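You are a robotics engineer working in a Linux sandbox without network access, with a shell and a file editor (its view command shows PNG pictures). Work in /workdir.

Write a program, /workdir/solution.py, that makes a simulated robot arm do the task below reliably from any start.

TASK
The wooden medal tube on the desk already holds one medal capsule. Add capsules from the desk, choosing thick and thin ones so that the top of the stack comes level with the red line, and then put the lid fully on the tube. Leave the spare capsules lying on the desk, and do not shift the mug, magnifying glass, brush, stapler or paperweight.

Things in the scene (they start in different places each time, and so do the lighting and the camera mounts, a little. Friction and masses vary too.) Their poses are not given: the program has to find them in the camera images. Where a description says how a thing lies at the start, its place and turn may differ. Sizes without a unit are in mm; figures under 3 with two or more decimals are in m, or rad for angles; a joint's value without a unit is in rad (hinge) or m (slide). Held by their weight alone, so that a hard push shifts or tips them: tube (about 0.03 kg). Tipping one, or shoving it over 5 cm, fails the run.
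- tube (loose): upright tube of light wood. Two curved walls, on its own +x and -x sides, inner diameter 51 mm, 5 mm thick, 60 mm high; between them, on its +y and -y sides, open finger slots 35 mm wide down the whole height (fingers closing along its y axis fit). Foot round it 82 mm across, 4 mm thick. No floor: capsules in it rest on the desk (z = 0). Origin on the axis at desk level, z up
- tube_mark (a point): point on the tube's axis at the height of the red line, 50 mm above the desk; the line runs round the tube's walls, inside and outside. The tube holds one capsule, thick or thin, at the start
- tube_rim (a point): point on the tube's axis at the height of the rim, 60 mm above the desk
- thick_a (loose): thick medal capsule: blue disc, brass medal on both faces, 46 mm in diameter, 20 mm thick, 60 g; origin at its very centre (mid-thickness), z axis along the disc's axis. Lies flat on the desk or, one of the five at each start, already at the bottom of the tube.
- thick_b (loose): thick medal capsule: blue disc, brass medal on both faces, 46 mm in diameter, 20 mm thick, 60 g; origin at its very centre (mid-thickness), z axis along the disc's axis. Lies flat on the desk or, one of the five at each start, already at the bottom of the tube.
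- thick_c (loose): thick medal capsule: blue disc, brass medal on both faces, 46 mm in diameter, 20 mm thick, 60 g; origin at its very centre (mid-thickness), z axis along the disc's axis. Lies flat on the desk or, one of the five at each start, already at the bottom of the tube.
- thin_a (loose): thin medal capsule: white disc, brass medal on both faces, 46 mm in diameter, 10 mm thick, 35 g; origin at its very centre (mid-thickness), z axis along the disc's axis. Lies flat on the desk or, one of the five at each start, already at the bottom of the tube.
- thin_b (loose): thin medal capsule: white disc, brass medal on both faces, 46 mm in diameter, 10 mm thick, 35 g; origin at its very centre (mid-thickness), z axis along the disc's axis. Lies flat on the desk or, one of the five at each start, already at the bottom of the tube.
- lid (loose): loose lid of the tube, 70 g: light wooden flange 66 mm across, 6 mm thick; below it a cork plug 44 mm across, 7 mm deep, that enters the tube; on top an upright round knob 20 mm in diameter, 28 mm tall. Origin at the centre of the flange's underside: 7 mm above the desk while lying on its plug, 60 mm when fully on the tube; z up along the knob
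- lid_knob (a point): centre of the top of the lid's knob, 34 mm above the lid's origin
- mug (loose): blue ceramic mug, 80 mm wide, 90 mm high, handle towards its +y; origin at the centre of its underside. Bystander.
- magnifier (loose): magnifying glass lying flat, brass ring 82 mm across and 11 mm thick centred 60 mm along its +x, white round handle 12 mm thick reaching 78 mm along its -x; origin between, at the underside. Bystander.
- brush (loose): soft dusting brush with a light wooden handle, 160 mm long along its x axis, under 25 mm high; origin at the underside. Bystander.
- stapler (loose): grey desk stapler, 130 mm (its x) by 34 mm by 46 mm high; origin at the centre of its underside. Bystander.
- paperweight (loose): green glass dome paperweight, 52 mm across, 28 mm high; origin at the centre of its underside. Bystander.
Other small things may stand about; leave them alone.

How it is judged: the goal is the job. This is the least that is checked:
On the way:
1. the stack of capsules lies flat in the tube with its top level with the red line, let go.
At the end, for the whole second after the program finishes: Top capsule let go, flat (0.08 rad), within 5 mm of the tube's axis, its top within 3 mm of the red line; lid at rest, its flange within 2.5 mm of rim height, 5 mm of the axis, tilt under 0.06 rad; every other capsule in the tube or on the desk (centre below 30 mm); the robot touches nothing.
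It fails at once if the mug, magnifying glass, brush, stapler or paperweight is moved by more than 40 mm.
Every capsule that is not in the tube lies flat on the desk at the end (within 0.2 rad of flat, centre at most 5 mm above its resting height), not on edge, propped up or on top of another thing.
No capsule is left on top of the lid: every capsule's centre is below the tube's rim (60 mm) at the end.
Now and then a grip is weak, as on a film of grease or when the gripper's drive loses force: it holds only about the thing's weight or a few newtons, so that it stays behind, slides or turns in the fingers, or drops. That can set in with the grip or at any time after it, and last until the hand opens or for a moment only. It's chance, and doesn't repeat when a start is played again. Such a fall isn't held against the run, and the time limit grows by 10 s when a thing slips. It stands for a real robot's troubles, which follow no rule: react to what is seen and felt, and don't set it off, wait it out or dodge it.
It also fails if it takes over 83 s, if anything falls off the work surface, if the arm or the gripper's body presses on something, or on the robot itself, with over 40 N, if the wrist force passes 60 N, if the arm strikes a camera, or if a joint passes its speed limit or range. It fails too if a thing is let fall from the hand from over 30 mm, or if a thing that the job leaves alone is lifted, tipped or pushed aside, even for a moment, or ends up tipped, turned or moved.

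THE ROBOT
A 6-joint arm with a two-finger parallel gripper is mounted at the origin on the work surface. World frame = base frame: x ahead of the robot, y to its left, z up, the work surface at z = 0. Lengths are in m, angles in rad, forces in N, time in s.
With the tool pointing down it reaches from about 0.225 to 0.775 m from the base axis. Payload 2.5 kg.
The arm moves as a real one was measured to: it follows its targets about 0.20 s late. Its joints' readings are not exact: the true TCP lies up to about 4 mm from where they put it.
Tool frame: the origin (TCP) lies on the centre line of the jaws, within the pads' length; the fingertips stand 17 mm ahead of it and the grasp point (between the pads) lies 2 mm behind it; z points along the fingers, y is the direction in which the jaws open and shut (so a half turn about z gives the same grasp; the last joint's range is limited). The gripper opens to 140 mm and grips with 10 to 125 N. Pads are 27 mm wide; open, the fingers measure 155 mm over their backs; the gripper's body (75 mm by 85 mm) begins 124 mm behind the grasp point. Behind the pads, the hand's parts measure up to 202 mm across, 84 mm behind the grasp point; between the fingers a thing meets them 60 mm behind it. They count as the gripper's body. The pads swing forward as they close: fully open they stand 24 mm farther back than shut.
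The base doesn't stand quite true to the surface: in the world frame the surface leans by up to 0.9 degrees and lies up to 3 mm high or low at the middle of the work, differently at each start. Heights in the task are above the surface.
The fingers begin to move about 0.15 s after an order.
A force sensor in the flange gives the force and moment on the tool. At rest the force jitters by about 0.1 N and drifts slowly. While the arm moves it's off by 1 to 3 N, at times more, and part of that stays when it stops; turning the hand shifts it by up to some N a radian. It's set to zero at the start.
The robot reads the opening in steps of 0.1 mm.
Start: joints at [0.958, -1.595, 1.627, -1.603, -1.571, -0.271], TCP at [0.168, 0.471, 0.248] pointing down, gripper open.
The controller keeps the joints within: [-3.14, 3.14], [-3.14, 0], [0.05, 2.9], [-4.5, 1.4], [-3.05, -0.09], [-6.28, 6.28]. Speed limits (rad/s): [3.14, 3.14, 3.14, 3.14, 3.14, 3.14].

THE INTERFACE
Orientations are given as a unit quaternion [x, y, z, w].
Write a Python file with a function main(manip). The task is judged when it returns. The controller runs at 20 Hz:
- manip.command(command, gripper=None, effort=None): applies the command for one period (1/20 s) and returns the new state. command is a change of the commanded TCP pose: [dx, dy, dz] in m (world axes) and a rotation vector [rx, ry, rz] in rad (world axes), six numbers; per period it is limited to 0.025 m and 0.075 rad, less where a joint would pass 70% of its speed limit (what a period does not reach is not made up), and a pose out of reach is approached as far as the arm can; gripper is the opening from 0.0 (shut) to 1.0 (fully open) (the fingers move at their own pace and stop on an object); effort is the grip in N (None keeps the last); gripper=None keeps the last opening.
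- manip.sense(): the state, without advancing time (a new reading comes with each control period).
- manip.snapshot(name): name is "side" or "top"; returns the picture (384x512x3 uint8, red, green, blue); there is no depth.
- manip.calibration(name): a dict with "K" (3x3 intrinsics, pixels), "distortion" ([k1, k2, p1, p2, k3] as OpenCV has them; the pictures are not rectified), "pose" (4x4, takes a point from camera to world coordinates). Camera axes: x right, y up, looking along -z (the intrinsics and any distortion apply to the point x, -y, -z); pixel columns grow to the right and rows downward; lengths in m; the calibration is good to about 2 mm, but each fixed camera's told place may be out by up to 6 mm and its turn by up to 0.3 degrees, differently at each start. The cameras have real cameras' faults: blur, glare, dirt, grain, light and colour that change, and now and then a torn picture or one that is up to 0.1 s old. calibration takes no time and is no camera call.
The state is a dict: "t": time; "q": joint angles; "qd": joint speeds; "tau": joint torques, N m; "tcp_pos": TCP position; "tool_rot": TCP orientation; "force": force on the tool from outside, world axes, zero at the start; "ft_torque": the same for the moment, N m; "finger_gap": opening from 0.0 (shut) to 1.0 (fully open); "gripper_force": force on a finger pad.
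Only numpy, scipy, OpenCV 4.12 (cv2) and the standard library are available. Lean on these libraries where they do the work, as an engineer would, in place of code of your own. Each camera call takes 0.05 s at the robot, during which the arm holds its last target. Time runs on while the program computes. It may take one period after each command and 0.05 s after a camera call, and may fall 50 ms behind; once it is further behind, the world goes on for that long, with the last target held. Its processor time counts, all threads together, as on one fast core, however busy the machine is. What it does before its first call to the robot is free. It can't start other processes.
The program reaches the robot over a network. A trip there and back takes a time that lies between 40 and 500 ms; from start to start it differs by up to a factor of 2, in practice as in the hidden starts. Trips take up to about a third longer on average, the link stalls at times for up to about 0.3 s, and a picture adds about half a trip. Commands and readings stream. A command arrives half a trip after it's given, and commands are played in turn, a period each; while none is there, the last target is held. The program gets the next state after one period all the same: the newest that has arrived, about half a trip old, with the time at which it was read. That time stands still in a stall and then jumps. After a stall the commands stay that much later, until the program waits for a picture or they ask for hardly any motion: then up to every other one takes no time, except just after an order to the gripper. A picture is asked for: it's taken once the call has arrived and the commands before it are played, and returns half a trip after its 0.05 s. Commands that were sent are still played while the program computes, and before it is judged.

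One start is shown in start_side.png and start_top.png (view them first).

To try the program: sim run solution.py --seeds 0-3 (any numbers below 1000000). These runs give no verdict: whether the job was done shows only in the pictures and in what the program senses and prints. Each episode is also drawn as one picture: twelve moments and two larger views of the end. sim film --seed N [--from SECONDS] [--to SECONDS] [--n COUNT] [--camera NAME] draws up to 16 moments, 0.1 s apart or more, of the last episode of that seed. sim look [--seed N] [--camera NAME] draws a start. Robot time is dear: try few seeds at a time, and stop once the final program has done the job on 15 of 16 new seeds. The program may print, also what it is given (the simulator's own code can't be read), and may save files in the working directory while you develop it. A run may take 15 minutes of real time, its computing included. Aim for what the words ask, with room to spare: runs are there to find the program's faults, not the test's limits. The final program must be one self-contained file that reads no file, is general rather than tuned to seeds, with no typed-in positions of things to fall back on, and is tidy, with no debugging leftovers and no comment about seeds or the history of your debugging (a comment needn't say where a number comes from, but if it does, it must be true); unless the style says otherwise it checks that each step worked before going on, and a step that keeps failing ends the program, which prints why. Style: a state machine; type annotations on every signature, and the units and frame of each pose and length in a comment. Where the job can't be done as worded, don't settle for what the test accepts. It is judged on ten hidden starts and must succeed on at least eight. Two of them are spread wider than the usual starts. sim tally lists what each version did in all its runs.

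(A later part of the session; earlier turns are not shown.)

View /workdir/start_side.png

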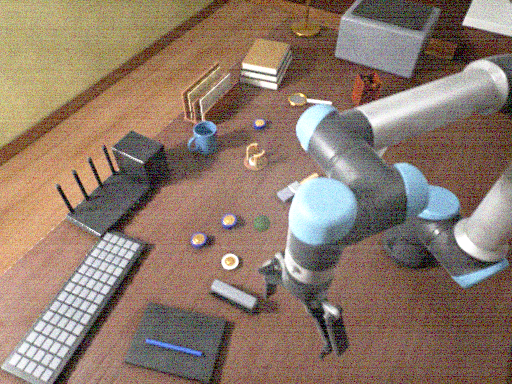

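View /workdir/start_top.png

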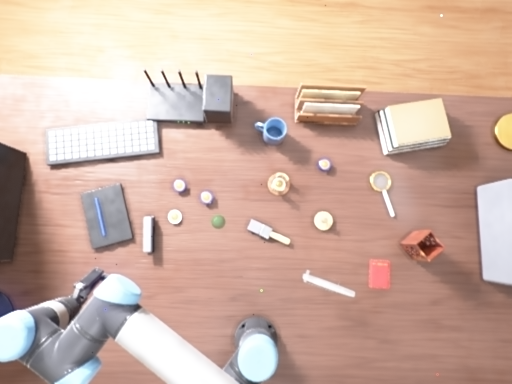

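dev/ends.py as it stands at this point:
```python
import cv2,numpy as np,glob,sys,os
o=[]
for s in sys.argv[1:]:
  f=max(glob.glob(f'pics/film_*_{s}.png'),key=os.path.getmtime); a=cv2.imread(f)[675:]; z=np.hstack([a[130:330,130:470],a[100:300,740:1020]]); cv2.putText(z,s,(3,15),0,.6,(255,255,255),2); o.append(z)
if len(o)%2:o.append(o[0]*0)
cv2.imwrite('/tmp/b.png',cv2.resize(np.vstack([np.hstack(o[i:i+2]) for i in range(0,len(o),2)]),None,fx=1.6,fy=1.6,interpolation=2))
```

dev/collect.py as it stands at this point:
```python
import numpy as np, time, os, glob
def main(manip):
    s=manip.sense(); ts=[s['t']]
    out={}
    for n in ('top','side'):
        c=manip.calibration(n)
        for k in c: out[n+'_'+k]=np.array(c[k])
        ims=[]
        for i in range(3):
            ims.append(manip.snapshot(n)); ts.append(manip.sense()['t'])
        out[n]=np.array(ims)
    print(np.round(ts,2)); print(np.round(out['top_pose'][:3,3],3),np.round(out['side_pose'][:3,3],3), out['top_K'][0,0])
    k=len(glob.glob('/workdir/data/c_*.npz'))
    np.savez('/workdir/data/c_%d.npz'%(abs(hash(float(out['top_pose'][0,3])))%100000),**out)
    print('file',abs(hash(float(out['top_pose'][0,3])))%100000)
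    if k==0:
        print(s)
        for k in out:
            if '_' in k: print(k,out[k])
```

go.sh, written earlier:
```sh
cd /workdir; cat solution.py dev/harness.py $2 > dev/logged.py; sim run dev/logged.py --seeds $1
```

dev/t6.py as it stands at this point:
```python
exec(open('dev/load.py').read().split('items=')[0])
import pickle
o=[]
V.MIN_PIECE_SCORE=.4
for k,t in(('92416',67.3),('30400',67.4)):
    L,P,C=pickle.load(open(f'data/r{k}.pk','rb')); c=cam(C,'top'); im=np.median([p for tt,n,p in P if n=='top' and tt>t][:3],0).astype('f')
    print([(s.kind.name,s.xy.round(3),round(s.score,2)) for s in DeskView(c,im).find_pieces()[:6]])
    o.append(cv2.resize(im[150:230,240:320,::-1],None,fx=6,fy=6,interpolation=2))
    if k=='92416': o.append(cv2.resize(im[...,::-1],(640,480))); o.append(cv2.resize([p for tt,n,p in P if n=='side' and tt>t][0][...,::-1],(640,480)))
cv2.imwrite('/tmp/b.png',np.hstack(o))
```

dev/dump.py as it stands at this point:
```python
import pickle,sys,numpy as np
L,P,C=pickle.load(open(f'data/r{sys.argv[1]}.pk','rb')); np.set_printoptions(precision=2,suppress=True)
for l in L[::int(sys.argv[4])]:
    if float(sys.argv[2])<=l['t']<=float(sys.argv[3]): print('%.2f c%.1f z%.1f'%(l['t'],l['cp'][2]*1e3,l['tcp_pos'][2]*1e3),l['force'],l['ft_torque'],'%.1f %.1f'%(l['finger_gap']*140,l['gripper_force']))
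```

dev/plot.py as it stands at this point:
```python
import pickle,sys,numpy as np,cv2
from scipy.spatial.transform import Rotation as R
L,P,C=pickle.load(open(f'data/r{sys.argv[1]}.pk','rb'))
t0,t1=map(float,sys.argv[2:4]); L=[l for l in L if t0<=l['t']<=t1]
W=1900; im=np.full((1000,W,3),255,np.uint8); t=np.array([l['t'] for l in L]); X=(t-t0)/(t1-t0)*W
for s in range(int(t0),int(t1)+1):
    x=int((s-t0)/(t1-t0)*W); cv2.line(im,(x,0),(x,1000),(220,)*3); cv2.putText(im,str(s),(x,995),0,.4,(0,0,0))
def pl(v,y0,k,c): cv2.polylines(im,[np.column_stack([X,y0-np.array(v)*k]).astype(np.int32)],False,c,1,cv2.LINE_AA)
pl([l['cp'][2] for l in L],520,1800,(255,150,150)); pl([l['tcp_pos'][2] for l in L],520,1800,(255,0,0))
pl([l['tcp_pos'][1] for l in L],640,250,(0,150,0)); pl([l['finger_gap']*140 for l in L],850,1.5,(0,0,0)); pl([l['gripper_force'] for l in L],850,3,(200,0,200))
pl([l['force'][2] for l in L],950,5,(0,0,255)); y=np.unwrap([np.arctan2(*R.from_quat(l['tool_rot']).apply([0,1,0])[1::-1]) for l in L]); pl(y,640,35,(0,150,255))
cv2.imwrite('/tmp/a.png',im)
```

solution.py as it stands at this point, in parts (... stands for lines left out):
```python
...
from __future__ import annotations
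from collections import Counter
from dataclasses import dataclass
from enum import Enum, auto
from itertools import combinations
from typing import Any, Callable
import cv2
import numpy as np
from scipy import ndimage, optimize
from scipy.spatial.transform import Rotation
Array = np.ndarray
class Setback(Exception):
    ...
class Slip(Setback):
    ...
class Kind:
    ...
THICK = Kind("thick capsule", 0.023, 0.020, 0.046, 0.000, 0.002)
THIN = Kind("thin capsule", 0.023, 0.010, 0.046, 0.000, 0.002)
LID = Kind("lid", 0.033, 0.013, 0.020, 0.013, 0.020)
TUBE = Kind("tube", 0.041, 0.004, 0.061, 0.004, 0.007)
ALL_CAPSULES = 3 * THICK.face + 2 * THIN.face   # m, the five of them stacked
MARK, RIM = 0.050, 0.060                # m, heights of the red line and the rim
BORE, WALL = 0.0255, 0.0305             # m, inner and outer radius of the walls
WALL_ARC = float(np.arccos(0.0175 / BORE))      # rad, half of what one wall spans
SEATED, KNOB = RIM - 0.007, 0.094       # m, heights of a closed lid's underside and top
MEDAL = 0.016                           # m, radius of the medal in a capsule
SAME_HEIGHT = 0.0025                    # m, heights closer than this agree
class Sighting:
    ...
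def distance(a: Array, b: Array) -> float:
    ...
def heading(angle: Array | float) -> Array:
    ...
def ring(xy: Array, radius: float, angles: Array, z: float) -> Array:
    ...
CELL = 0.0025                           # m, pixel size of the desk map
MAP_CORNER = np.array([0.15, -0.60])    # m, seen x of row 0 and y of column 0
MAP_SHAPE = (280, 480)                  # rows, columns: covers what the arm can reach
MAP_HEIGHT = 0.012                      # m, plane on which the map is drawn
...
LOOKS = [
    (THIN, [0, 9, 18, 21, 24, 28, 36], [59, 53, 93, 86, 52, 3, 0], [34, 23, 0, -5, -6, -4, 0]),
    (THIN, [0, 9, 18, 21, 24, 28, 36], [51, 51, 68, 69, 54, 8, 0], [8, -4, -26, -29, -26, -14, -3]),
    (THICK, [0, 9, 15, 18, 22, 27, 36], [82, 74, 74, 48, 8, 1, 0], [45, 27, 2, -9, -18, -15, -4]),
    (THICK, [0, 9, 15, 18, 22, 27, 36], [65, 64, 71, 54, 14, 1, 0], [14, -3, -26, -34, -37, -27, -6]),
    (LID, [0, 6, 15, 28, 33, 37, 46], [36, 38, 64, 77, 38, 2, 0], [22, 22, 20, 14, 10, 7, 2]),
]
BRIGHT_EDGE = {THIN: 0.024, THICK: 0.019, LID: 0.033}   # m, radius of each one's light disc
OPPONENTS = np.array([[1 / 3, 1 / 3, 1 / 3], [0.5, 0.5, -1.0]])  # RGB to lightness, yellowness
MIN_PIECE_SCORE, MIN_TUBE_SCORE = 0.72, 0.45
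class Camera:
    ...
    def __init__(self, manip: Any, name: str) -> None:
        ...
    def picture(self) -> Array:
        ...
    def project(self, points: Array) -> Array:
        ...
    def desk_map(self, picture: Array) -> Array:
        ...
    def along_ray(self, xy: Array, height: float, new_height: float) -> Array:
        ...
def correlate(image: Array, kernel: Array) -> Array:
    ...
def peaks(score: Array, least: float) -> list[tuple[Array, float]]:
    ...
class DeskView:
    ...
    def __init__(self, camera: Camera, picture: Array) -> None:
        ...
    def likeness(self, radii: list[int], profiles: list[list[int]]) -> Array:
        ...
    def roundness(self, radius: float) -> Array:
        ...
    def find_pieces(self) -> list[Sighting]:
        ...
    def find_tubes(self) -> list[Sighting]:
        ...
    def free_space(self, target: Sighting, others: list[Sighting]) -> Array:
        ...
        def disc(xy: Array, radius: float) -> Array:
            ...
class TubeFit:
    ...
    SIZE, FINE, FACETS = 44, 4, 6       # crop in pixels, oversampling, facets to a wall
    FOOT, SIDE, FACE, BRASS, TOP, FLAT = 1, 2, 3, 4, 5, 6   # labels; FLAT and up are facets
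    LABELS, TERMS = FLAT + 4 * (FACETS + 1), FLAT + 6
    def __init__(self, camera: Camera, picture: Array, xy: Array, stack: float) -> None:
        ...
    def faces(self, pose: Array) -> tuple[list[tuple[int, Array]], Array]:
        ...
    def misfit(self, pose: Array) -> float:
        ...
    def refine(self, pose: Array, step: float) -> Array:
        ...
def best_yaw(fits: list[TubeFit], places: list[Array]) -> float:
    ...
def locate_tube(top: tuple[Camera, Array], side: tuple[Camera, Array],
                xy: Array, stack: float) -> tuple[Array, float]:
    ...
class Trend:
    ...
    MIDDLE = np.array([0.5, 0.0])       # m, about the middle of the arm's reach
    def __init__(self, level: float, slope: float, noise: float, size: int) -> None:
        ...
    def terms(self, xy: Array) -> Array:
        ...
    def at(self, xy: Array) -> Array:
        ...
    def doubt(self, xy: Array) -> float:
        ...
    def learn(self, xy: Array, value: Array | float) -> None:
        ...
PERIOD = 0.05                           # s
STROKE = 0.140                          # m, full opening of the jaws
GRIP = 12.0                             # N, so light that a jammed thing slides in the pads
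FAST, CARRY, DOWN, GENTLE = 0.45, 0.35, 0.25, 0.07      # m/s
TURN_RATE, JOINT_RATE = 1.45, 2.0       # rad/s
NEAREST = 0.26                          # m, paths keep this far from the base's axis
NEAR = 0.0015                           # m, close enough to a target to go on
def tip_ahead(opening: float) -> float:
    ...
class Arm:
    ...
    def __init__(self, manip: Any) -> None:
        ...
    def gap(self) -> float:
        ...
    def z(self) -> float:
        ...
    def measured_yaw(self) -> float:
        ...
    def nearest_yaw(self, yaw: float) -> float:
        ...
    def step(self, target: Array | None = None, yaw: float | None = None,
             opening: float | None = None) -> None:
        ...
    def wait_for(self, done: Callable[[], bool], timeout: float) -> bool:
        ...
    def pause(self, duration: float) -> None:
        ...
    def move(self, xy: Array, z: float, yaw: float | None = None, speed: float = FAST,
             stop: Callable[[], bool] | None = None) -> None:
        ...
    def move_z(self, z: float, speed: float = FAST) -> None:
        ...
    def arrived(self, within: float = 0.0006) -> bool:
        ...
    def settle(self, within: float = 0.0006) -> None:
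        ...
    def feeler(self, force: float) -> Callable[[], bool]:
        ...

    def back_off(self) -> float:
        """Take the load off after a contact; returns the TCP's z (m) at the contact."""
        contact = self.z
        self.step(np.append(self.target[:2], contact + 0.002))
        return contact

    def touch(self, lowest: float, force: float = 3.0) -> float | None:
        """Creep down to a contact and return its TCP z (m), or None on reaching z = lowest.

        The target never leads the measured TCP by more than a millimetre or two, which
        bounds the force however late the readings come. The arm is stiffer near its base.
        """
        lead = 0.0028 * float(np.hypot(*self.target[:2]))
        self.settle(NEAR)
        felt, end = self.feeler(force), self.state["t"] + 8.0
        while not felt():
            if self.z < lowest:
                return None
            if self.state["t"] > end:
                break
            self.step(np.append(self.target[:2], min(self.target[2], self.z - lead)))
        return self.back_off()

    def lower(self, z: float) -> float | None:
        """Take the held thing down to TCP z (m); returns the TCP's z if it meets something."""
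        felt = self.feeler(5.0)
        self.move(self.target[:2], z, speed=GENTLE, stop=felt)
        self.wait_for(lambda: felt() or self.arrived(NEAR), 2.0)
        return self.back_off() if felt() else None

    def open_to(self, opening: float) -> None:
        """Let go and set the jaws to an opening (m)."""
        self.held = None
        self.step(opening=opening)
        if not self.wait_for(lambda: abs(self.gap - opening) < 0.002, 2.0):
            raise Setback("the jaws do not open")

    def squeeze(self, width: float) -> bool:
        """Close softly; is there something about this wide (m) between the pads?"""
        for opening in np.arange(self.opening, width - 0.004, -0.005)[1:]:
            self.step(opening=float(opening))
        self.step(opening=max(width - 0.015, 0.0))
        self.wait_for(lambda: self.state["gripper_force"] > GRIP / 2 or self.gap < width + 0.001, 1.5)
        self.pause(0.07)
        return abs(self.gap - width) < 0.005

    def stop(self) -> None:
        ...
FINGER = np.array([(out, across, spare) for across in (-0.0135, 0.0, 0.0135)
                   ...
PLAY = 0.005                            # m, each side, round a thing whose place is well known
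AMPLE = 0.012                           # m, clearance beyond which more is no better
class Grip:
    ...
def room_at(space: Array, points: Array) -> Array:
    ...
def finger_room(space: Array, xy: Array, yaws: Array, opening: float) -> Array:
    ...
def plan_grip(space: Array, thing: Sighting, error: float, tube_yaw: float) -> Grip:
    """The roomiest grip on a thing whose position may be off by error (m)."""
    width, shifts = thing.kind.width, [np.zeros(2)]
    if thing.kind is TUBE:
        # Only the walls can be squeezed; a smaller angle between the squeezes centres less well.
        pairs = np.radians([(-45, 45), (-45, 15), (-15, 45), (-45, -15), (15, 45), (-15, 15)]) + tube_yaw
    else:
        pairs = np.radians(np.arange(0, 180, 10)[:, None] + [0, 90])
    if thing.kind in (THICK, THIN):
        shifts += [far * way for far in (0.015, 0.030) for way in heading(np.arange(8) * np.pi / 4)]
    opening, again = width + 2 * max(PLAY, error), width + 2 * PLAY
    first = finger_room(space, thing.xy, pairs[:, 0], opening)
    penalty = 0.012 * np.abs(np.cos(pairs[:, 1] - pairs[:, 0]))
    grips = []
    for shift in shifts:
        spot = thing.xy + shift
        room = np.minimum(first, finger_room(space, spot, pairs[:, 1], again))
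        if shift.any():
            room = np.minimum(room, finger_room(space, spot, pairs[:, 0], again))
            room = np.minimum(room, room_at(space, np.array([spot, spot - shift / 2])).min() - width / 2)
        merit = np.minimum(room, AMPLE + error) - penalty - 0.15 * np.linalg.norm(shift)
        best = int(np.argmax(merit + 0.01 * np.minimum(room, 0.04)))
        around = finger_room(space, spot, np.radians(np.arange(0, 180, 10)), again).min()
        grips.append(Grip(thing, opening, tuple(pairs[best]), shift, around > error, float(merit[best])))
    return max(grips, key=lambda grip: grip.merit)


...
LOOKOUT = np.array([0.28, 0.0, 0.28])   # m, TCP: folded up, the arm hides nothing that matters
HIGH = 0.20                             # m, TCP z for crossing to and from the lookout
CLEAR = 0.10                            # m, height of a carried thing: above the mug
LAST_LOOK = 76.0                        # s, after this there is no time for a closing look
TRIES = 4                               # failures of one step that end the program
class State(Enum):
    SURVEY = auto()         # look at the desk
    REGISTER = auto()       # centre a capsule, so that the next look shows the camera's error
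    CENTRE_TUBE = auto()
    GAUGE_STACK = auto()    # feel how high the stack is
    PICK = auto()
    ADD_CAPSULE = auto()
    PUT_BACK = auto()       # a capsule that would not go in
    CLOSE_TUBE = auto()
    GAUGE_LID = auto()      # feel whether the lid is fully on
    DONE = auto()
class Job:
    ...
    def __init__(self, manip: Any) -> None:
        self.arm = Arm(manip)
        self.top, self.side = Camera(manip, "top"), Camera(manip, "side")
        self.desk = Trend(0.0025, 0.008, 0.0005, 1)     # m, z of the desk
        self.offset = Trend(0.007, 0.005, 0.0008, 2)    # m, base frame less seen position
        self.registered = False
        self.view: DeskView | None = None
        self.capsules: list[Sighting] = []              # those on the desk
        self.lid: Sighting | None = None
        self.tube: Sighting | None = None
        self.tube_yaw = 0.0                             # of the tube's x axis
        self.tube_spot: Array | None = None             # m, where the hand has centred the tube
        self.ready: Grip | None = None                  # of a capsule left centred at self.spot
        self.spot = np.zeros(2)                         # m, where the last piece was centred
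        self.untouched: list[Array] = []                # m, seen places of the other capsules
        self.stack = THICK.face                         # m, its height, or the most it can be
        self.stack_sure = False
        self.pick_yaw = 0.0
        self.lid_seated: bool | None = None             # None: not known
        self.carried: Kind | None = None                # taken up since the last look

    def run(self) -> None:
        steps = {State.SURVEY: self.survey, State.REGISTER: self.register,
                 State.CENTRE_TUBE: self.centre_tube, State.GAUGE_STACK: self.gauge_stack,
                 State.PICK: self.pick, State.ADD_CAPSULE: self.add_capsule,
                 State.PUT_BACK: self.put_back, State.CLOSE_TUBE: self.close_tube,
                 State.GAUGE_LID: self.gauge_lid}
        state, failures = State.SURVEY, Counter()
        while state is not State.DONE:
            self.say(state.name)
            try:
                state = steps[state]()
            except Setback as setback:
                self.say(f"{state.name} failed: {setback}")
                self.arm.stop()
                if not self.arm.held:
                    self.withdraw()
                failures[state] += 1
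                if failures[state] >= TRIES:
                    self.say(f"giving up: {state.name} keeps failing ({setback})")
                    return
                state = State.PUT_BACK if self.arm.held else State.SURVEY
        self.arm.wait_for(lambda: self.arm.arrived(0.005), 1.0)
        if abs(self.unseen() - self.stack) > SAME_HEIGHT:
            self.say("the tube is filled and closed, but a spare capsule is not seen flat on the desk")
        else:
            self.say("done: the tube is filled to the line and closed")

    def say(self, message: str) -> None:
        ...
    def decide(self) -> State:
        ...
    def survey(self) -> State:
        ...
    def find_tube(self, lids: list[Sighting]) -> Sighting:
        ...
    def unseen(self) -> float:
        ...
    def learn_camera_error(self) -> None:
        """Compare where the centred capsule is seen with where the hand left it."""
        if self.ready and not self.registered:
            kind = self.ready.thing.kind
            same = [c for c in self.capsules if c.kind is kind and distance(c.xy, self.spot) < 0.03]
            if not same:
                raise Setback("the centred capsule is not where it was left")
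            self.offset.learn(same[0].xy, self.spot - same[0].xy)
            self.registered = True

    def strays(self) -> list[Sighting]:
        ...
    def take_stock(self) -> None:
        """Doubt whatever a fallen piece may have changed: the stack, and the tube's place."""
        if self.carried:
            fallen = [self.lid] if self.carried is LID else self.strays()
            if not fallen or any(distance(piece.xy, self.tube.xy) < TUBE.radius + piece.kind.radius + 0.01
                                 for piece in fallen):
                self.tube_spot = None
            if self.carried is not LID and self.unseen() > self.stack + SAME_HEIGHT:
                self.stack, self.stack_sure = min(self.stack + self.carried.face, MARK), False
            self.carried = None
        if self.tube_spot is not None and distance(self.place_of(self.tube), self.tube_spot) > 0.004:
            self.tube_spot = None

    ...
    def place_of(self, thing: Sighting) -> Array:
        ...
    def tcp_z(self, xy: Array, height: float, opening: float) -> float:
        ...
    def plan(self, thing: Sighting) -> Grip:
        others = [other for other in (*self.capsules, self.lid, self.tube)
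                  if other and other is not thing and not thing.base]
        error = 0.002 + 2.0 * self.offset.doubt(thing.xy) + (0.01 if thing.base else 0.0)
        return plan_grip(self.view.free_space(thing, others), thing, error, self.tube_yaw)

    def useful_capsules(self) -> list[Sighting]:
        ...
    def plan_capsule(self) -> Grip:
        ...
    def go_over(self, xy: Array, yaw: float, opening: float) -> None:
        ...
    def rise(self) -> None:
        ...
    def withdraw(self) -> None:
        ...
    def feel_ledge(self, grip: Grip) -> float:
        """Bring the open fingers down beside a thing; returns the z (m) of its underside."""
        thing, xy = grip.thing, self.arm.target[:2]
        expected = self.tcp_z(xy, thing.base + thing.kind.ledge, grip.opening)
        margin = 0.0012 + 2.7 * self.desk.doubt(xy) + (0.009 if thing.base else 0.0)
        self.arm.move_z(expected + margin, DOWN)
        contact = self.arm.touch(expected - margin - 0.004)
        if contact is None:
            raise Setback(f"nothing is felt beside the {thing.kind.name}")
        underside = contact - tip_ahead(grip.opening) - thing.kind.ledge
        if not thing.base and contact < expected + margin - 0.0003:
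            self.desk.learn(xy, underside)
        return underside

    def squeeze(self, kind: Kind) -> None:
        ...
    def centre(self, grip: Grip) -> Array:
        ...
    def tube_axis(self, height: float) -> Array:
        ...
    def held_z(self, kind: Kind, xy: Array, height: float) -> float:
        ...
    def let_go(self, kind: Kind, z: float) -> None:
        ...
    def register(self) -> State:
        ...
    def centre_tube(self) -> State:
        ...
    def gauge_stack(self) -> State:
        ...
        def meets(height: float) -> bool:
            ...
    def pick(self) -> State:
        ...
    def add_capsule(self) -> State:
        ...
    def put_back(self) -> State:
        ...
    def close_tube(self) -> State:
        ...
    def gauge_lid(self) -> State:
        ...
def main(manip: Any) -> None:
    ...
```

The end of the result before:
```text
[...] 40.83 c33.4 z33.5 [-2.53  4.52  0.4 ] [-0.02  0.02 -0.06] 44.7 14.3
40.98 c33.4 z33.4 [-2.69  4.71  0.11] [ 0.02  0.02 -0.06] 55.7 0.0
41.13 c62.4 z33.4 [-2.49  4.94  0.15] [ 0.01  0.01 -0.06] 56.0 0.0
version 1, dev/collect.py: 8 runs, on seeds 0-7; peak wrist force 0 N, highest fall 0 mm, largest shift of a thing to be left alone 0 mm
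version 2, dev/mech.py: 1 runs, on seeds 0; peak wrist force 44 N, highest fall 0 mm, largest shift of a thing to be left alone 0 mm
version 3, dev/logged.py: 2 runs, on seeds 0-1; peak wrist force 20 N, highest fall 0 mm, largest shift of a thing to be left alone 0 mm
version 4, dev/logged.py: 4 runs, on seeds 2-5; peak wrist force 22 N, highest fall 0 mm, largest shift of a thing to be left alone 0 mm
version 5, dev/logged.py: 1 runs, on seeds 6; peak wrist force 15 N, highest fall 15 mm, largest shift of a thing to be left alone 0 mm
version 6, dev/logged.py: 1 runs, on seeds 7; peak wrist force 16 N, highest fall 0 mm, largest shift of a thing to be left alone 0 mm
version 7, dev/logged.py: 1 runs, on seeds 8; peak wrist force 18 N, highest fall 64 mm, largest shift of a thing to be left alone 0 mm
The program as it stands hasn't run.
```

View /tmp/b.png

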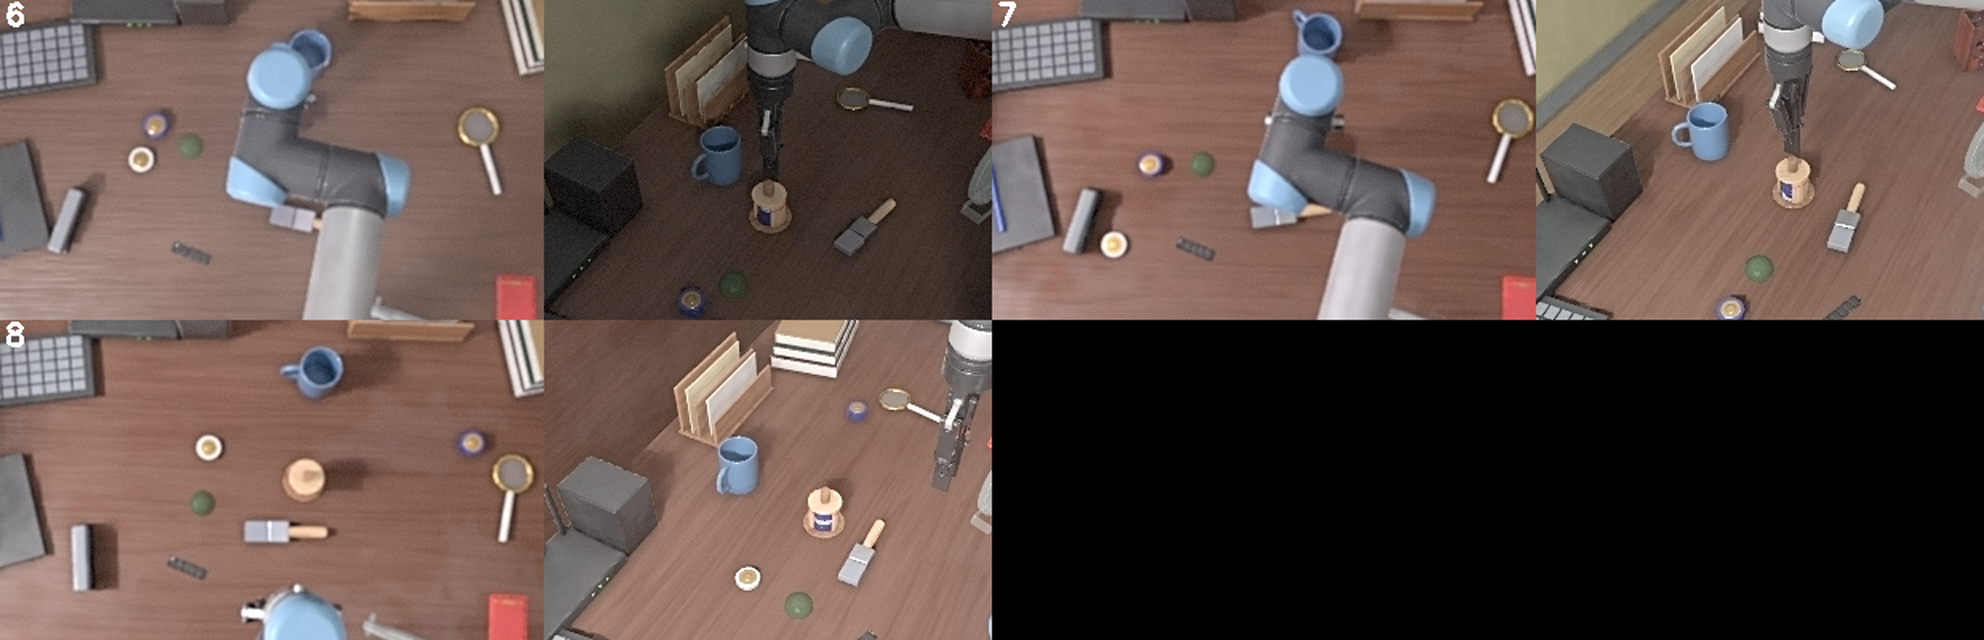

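```bash
cd /workdir; python3 - <<'E'
s=open('solution.py').read()
def R(a,b):
    global s
    assert s.count(a)==1,a
    s=s.replace(a,b)
a=s.index('    def lower(self'); b=s.index('    def open_to')
s=s[:a]+'''    def lower(self, z: float) -> float | None:
        """Take the held thing down to TCP z (m); returns the TCP's z if it meets something."""
        for _ in range(3):
            felt = self.feeler(5.0)
            self.move(self.target[:2], z, speed=GENTLE, stop=felt)
            self.wait_for(lambda: felt() or self.arrived(NEAR), 2.0)
            if not felt():
                break
            # The sensor is rough on the move, so a contact counts only if it is felt again.
            contact = self.touch(self.back_off() - 0.003)
            if contact is not None:
                return contact
        return None

'''+s[b:]
R("force: float = 3.0)","force: float = 3.5)")
R("        return abs(self.gap - width) < 0.005","        return width - 0.005 < self.gap < width + 0.002")
R('''        self.lid_seated: bool''','''        self.lost_at = np.zeros(2)                      # m, where the hand was at the last setback
        self.lid_seated: bool''')
R('''                self.arm.stop()
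''','''                self.lost_at = np.array(self.arm.state["tcp_pos"][:2])
                self.arm.stop()
''')
a=s.index('        if self.carried:\n'); b=s.index('        if self.tube_spot is not None and distance(self.place_of')
s=s[:a]+'''        if self.carried and distance(self.lost_at, self.tube.xy) < 0.15:
            fallen = [self.lid] if self.carried is LID else self.strays()
            if not fallen or any(distance(piece.xy, self.tube.xy) < TUBE.radius + piece.kind.radius + 0.01
                                 for piece in fallen):
                self.tube_spot = None
            if self.carried is not LID and self.unseen() > self.stack + SAME_HEIGHT:
                self.stack, self.stack_sure = min(self.stack + self.carried.face, MARK), False
        self.carried = None
'''+s[b:]
R('''            if not same:
''','''            if not same:
                self.ready = None
''')
R("error = 0.002 + 2.0 * self.offset.doubt","error = 0.003 + 2.2 * self.offset.doubt")
R('''    if thing.kind is TUBE:
        # Only''','''    if thing.kind is TUBE:
        error = min(error, 0.008)       # opened wider, the fingertips would miss its foot
        # Only''')
R('''        margin = 0.0012 + 2.7 * self.desk.doubt(xy) + (0.009 if thing.base else 0.0)
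        self.arm.move_z(expected + margin, DOWN)
''','''        margin = 0.0012 + 2.7 * self.desk.doubt(xy)
        # A lid may sit askew on the tube, and a fallen piece may lie on something.
        caution = 0.009 if thing.base else 0.020 if grip.merit < 0 else 0.0
        self.arm.move_z(expected + margin + caution, DOWN)
''')
R("if not thing.base and contact < expected + margin - 0.0003:","if not thing.base and contact < expected + margin + 0.002:")
R("self.state[\"t\"] + 8.0","self.state[\"t\"] + 12.0")
R('''            if self.state["t"] > end:
                break
''','''            if self.state["t"] > end:
                raise Setback("the hand neither sinks nor feels anything")
''')
open('solution.py','w').write(s)
E
(cat dev/inj_base.py; echo "_drop_when(lambda j:j.arm.held is LID and distance(j.arm.target[:2],j.spot)>.10)") > dev/iA.py
(cat dev/inj_base.py; cat <<'E'
_o=Job.add_capsule
def _f(j):
    if j.stack<.025: return _o(j)
    hz=j.held_z; j.held_z=lambda k,xy,h: hz(k,xy,h-(0.009 if h<.05 else 0))
    try: return _o(j)
    finally: del j.held_z
Job.add_capsule=_f
_drop_when(lambda j:distance(j.arm.target[:2],j.spot)>.12)
E
) > dev/iB.py
sh dev/go.sh 9-10 dev/iA.py | grep -v "learn\|centred"; sh dev/go.sh 11 dev/iB.py| grep -v "learn\|centred";python3 dev/ends.py 9 10 11
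```

View /tmp/b.png

```text
seed 9: ran (65.86 s, 0.93 s of it while the program computed)
  peaks (forces smoothed over 0.04 s; joint_speed as a share of its limit): {'wrist_N': 15.11, 'joint_speed': 0.45}
  printed:
      0.0 s  SURVEY
          tube [603.6, 0.7] yaw 0.0 off [0.0, 0.0] spot None stack 20.0 True [('thin ', 0.92), ('thick', 0.9), ('thick', 0.9), ('thin ', 0.87)] (0.87, [2.3, -313.3])
      0.0 s  REGISTER
          release height -0.0
     10.7 s  SURVEY
          tube [600.1, 1.8] yaw 20.9 off [-5.6, -5.0] spot None stack 20.0 True [('thin ', 0.93), ('thick', 0.92), ('thick', 0.9), ('thin ', 0.87)] (0.86, [5.9, -314.4])
     11.9 s  CENTRE_TUBE
          release height -0.2
     21.4 s  PICK
     24.2 s  ADD_CAPSULE
          release height 20.1
     29.4 s  PICK
     36.2 s  ADD_CAPSULE
          release height 30.0
     41.5 s  PICK
     48.2 s  CLOSE_TUBE
       INJECT drop 48.575
     49.2 s  CLOSE_TUBE failed: the lid slipped out of the hand
     50.1 s  SURVEY
          tube [601.5, 3.3] yaw 19.9 off [-5.6, -5.0] spot [594.5, -3.1] stack 50.0 True [('thick', 0.91), ('thin ', 0.86)] (0.84, [-15.3, -148.2])
     51.3 s  PICK
     59.2 s  CLOSE_TUBE
          release height 52.7
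     62.6 s  SURVEY
          tube [601.5, 3.3] yaw 19.9 off [-5.6, -5.0] spot [594.5, -3.1] stack 50.0 True [('thick', 0.92), ('thin ', 0.88)] (0.0, [0.0, 0.0])
     64.5 s  done: the tube is filled to the line and closed
    file 49440
seed 10: ran (91.43 s, 0.71 s of it while the program computed)
  peaks (forces smoothed over 0.04 s; joint_speed as a share of its limit): {'wrist_N': 12.63, 'joint_speed': 0.57}
  printed:
      0.0 s  SURVEY
          tube [657.7, -74.5] yaw 0.0 off [0.0, 0.0] spot None stack 20.0 True [('thin ', 0.96), ('thin ', 0.95), ('thick', 0.94), ('thick', 0.94)] (0.9, [-151.1, 386.7])
      0.0 s  REGISTER
          release height -0.1
     11.8 s  SURVEY
          tube [654.4, -72.4] yaw -26.0 off [0.8, -2.9] spot None stack 20.0 True [('thin ', 0.95), ('thin ', 0.95), ('thick', 0.95), ('thick', 0.95)] (0.91, [-147.9, 384.6])
     13.4 s  CENTRE_TUBE
          release height -0.0
     22.5 s  PICK
     25.4 s  ADD_CAPSULE
          release height 17.6
     31.1 s  PICK
     37.8 s  ADD_CAPSULE
          release height 26.9
     43.7 s  GAUGE_STACK
     48.6 s  PICK
     55.7 s  CLOSE_TUBE
       INJECT drop 56.0583
     56.7 s  CLOSE_TUBE failed: the lid slipped out of the hand
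     57.7 s  SURVEY
          tube [654.4, -72.4] yaw -26.0 off [0.8, -2.9] spot [655.2, -75.3] stack 50.0 True [('thin ', 0.95), ('thick', 0.95)] (0.0, [0.0, 0.0])
     58.9 s  GAUGE_LID
     64.8 s  GAUGE_LID failed: the lid is neither on the tube nor standing on the desk
     65.8 s  SURVEY
          tube [654.4, -72.4] yaw -26.0 off [0.8, -2.9] spot [655.2, -75.3] stack 50.0 True [('thin ', 0.95), ('thick', 0.95)] (0.0, [0.0, 0.0])
     67.2 s  GAUGE_LID
     72.8 s  GAUGE_LID failed: the lid is neither on the tube nor standing on the desk
     73.7 s  SURVEY
          tube [654.4, -72.4] yaw -26.0 off [0.8, -2.9] spot [655.2, -75.3] stack 50.0 True [('thin ', 0.95), ('thick', 0.95)] (0.0, [0.0, 0.0])
     75.1 s  GAUGE_LID
     81.0 s  GAUGE_LID failed: the lid is neither on the tube nor standing on the desk
     81.9 s  SURVEY
          tube [654.4, -72.4] yaw -26.0 off [0.8, -2.9] spot [655.2, -75.3] stack 50.0 True [('thin ', 0.95), ('thick', 0.95)] (0.0, [0.0, 0.0])
     83.3 s  GAUGE_LID
     89.1 s  GAUGE_LID failed: the lid is neither on the tube nor standing on the desk
     90.0 s  giving up: GAUGE_LID keeps failing (the lid is neither on the tube nor standing on the desk)
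    file 67456
seed 9 drawn, picture: /workdir/pics/film_20_9.png
seed 10 drawn, picture: /workdir/pics/film_20_10.png
2 run
seed 11: stopped at 83.00 s: out of time (83.0 s, 0.81 s of it while the program computed)
  peaks (forces smoothed over 0.04 s; joint_speed as a share of its limit): {'wrist_N': 29.6, 'joint_speed': 0.58}
  printed:
      0.0 s  SURVEY
          tube [470.6, -88.8] yaw 0.0 off [0.0, 0.0] spot None stack 20.0 False [('thick', 0.92), ('thick', 0.87), ('thin ', 0.72)] (0.87, [50.4, -259.0])
      0.0 s  REGISTER
          release height -0.1
     11.7 s  SURVEY
          tube [468.3, -88.6] yaw -34.1 off [4.5, -2.1] spot None stack 20.0 False [('thick', 0.9), ('thin ', 0.89), ('thick', 0.87), ('thick', 0.77)] (0.9, [52.9, -259.1])
     13.0 s  CENTRE_TUBE
          release height -0.2
     23.0 s  GAUGE_STACK
     29.6 s  PICK
     32.4 s  ADD_CAPSULE
       INJECT drop 32.9167
     33.5 s  ADD_CAPSULE failed: the thick capsule slipped out of the hand
     34.1 s  SURVEY
          tube [473.5, -85.5] yaw -14.5 off [4.5, -2.1] spot None stack 30.0 False [('thick', 0.88), ('thin ', 0.86)] (0.9, [47.3, -262.1])
     35.2 s  CENTRE_TUBE
          release height -0.2
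     43.8 s  GAUGE_STACK
     51.8 s  PICK
     51.8 s  PICK failed: the capsules in sight cannot fill the tube to the line
     52.7 s  SURVEY
          tube [473.3, -83.9] yaw -11.1 off [4.5, -2.1] spot [478.0, -87.6] stack 10.0 True [('thick', 0.88), ('thick', 0.88)] (0.86, [47.8, -264.0])
     53.6 s  PICK
     63.3 s  ADD_CAPSULE
          release height 9.8
     68.5 s  PICK
     76.0 s  ADD_CAPSULE
    file 04128
seed 11 drawn, picture: /workdir/pics/film_21_11.png
1 run
```

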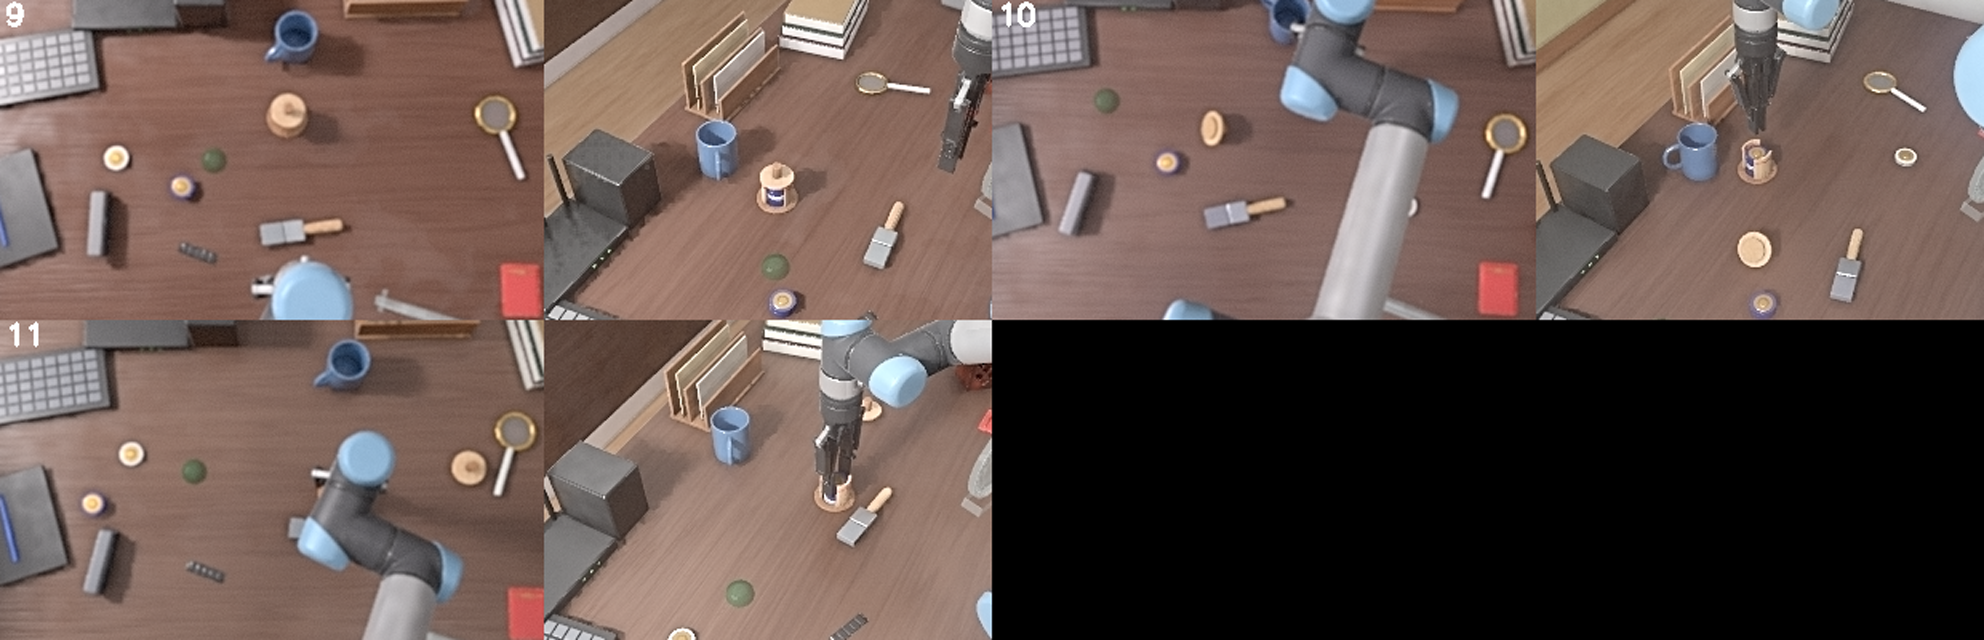

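```bash
cd /workdir; cat > dev/t7.py <<'E'
exec(open('dev/load.py').read().split('items=')[0])
import pickle
V.MIN_PIECE_SCORE=.5
L,P,C=pickle.load(open(f'data/r{sys.argv[1]}.pk','rb')) if len(sys.argv)>1 else 0
o=[]
for nm in('top','side'):
  c=cam(C,nm); T=[p for t,n,p in P if n==nm]
  for i in range(0,len(T),3):
    im=np.median(T[i:i+3],0).astype('f'); v=DeskView(c,im)
    print(nm,[(s.kind.name[:5],s.xy.round(3).tolist(),round(s.score,2)) for s in v.find_pieces()[:7]])
    o.append(cv2.resize(np.clip(c.desk_map(im),0,255).astype(np.uint8)[::-1,::-1,::-1][40:230,40:440],None,fx=2,fy=2,interpolation=2))
o=(o+[o[0]*0])[:len(o)+len(o)%2]
cv2.imwrite('/tmp/a.png',np.vstack([np.hstack(o[i:i+2]) for i in range(0,len(o),2)]))
E
ls data/*.pk; sim look --seed 11 --camera top; sim film --seed 11 --from 32.5 --to 34.1 --n 8
```

```text
data/gt.pk
data/mech.pk
data/r09408.pk
data/r17888.pk
data/r27712.pk
data/r30400.pk
data/r47296.pk
data/r49440.pk
data/r67456.pk
data/r92288.pk
data/r92992.pk
data/r96512.pk
picture: /workdir/pics/look_43.png
picture: /workdir/pics/part_0_11.png
```

View /workdir/pics/look_43.png

View /workdir/pics/part_0_11.png

```bash
cd /workdir; rm data/c_* 2>/dev/null; sim run dev/collect.py --seeds 11 | tail -3; mv data/c_*.npz data/s8.npz; python3 -c "
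import numpy as np,cv2
d=np.load('data/s8.npz'); cv2.imwrite('/tmp/a.png',cv2.resize(np.vstack([np.hstack([d['top'][i][120:280,120:420],d['side'][i][130:290,100:400]]) for i in range(3)])[...,::-1],None,fx=3,fy=3,interpolation=2))"
```

View /tmp/a.png

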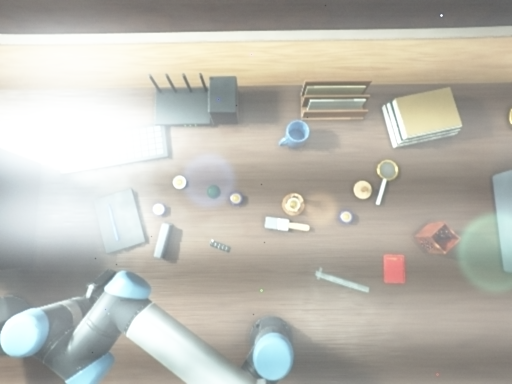

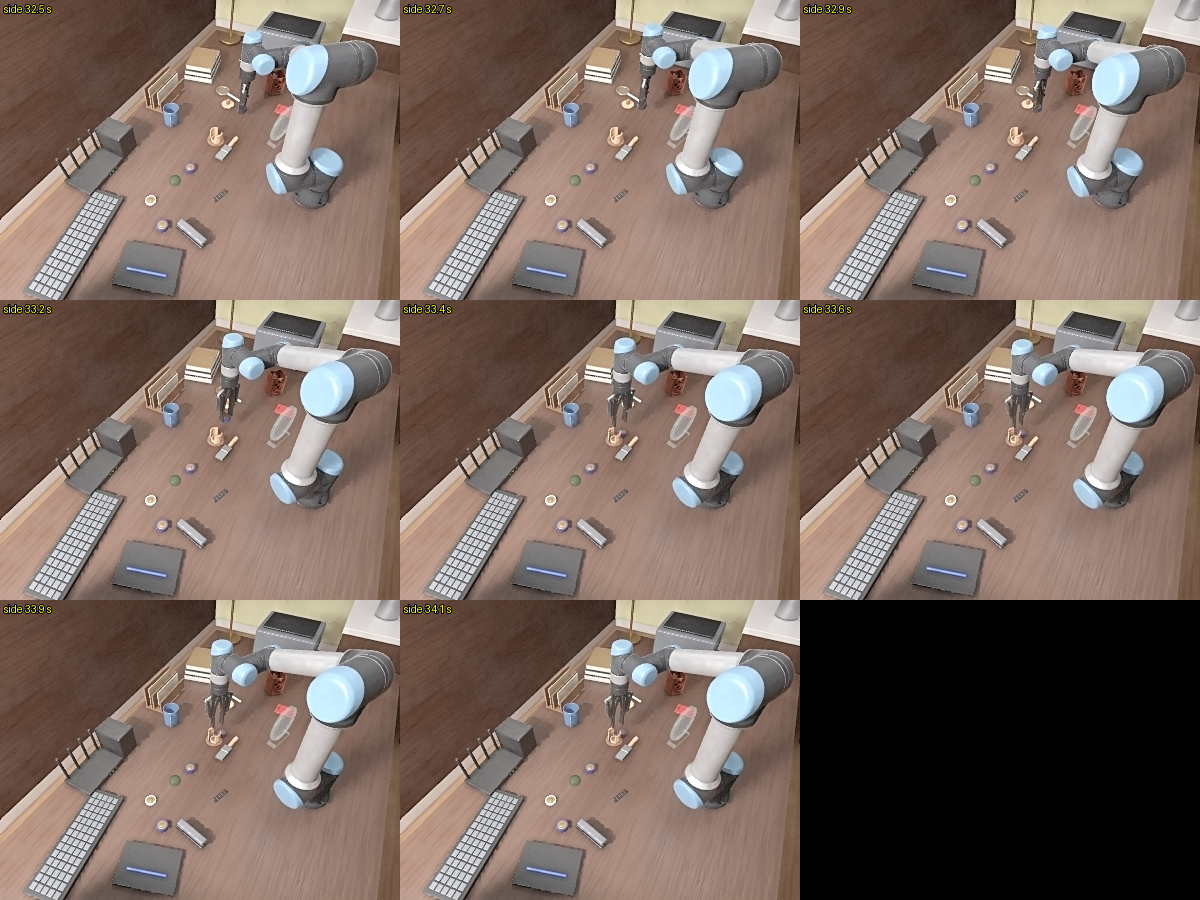

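```text
     [-0.00477574  0.65070732  0.75931362  0.99896591]
     [ 0.          0.          0.          1.        ]]
1 run
```

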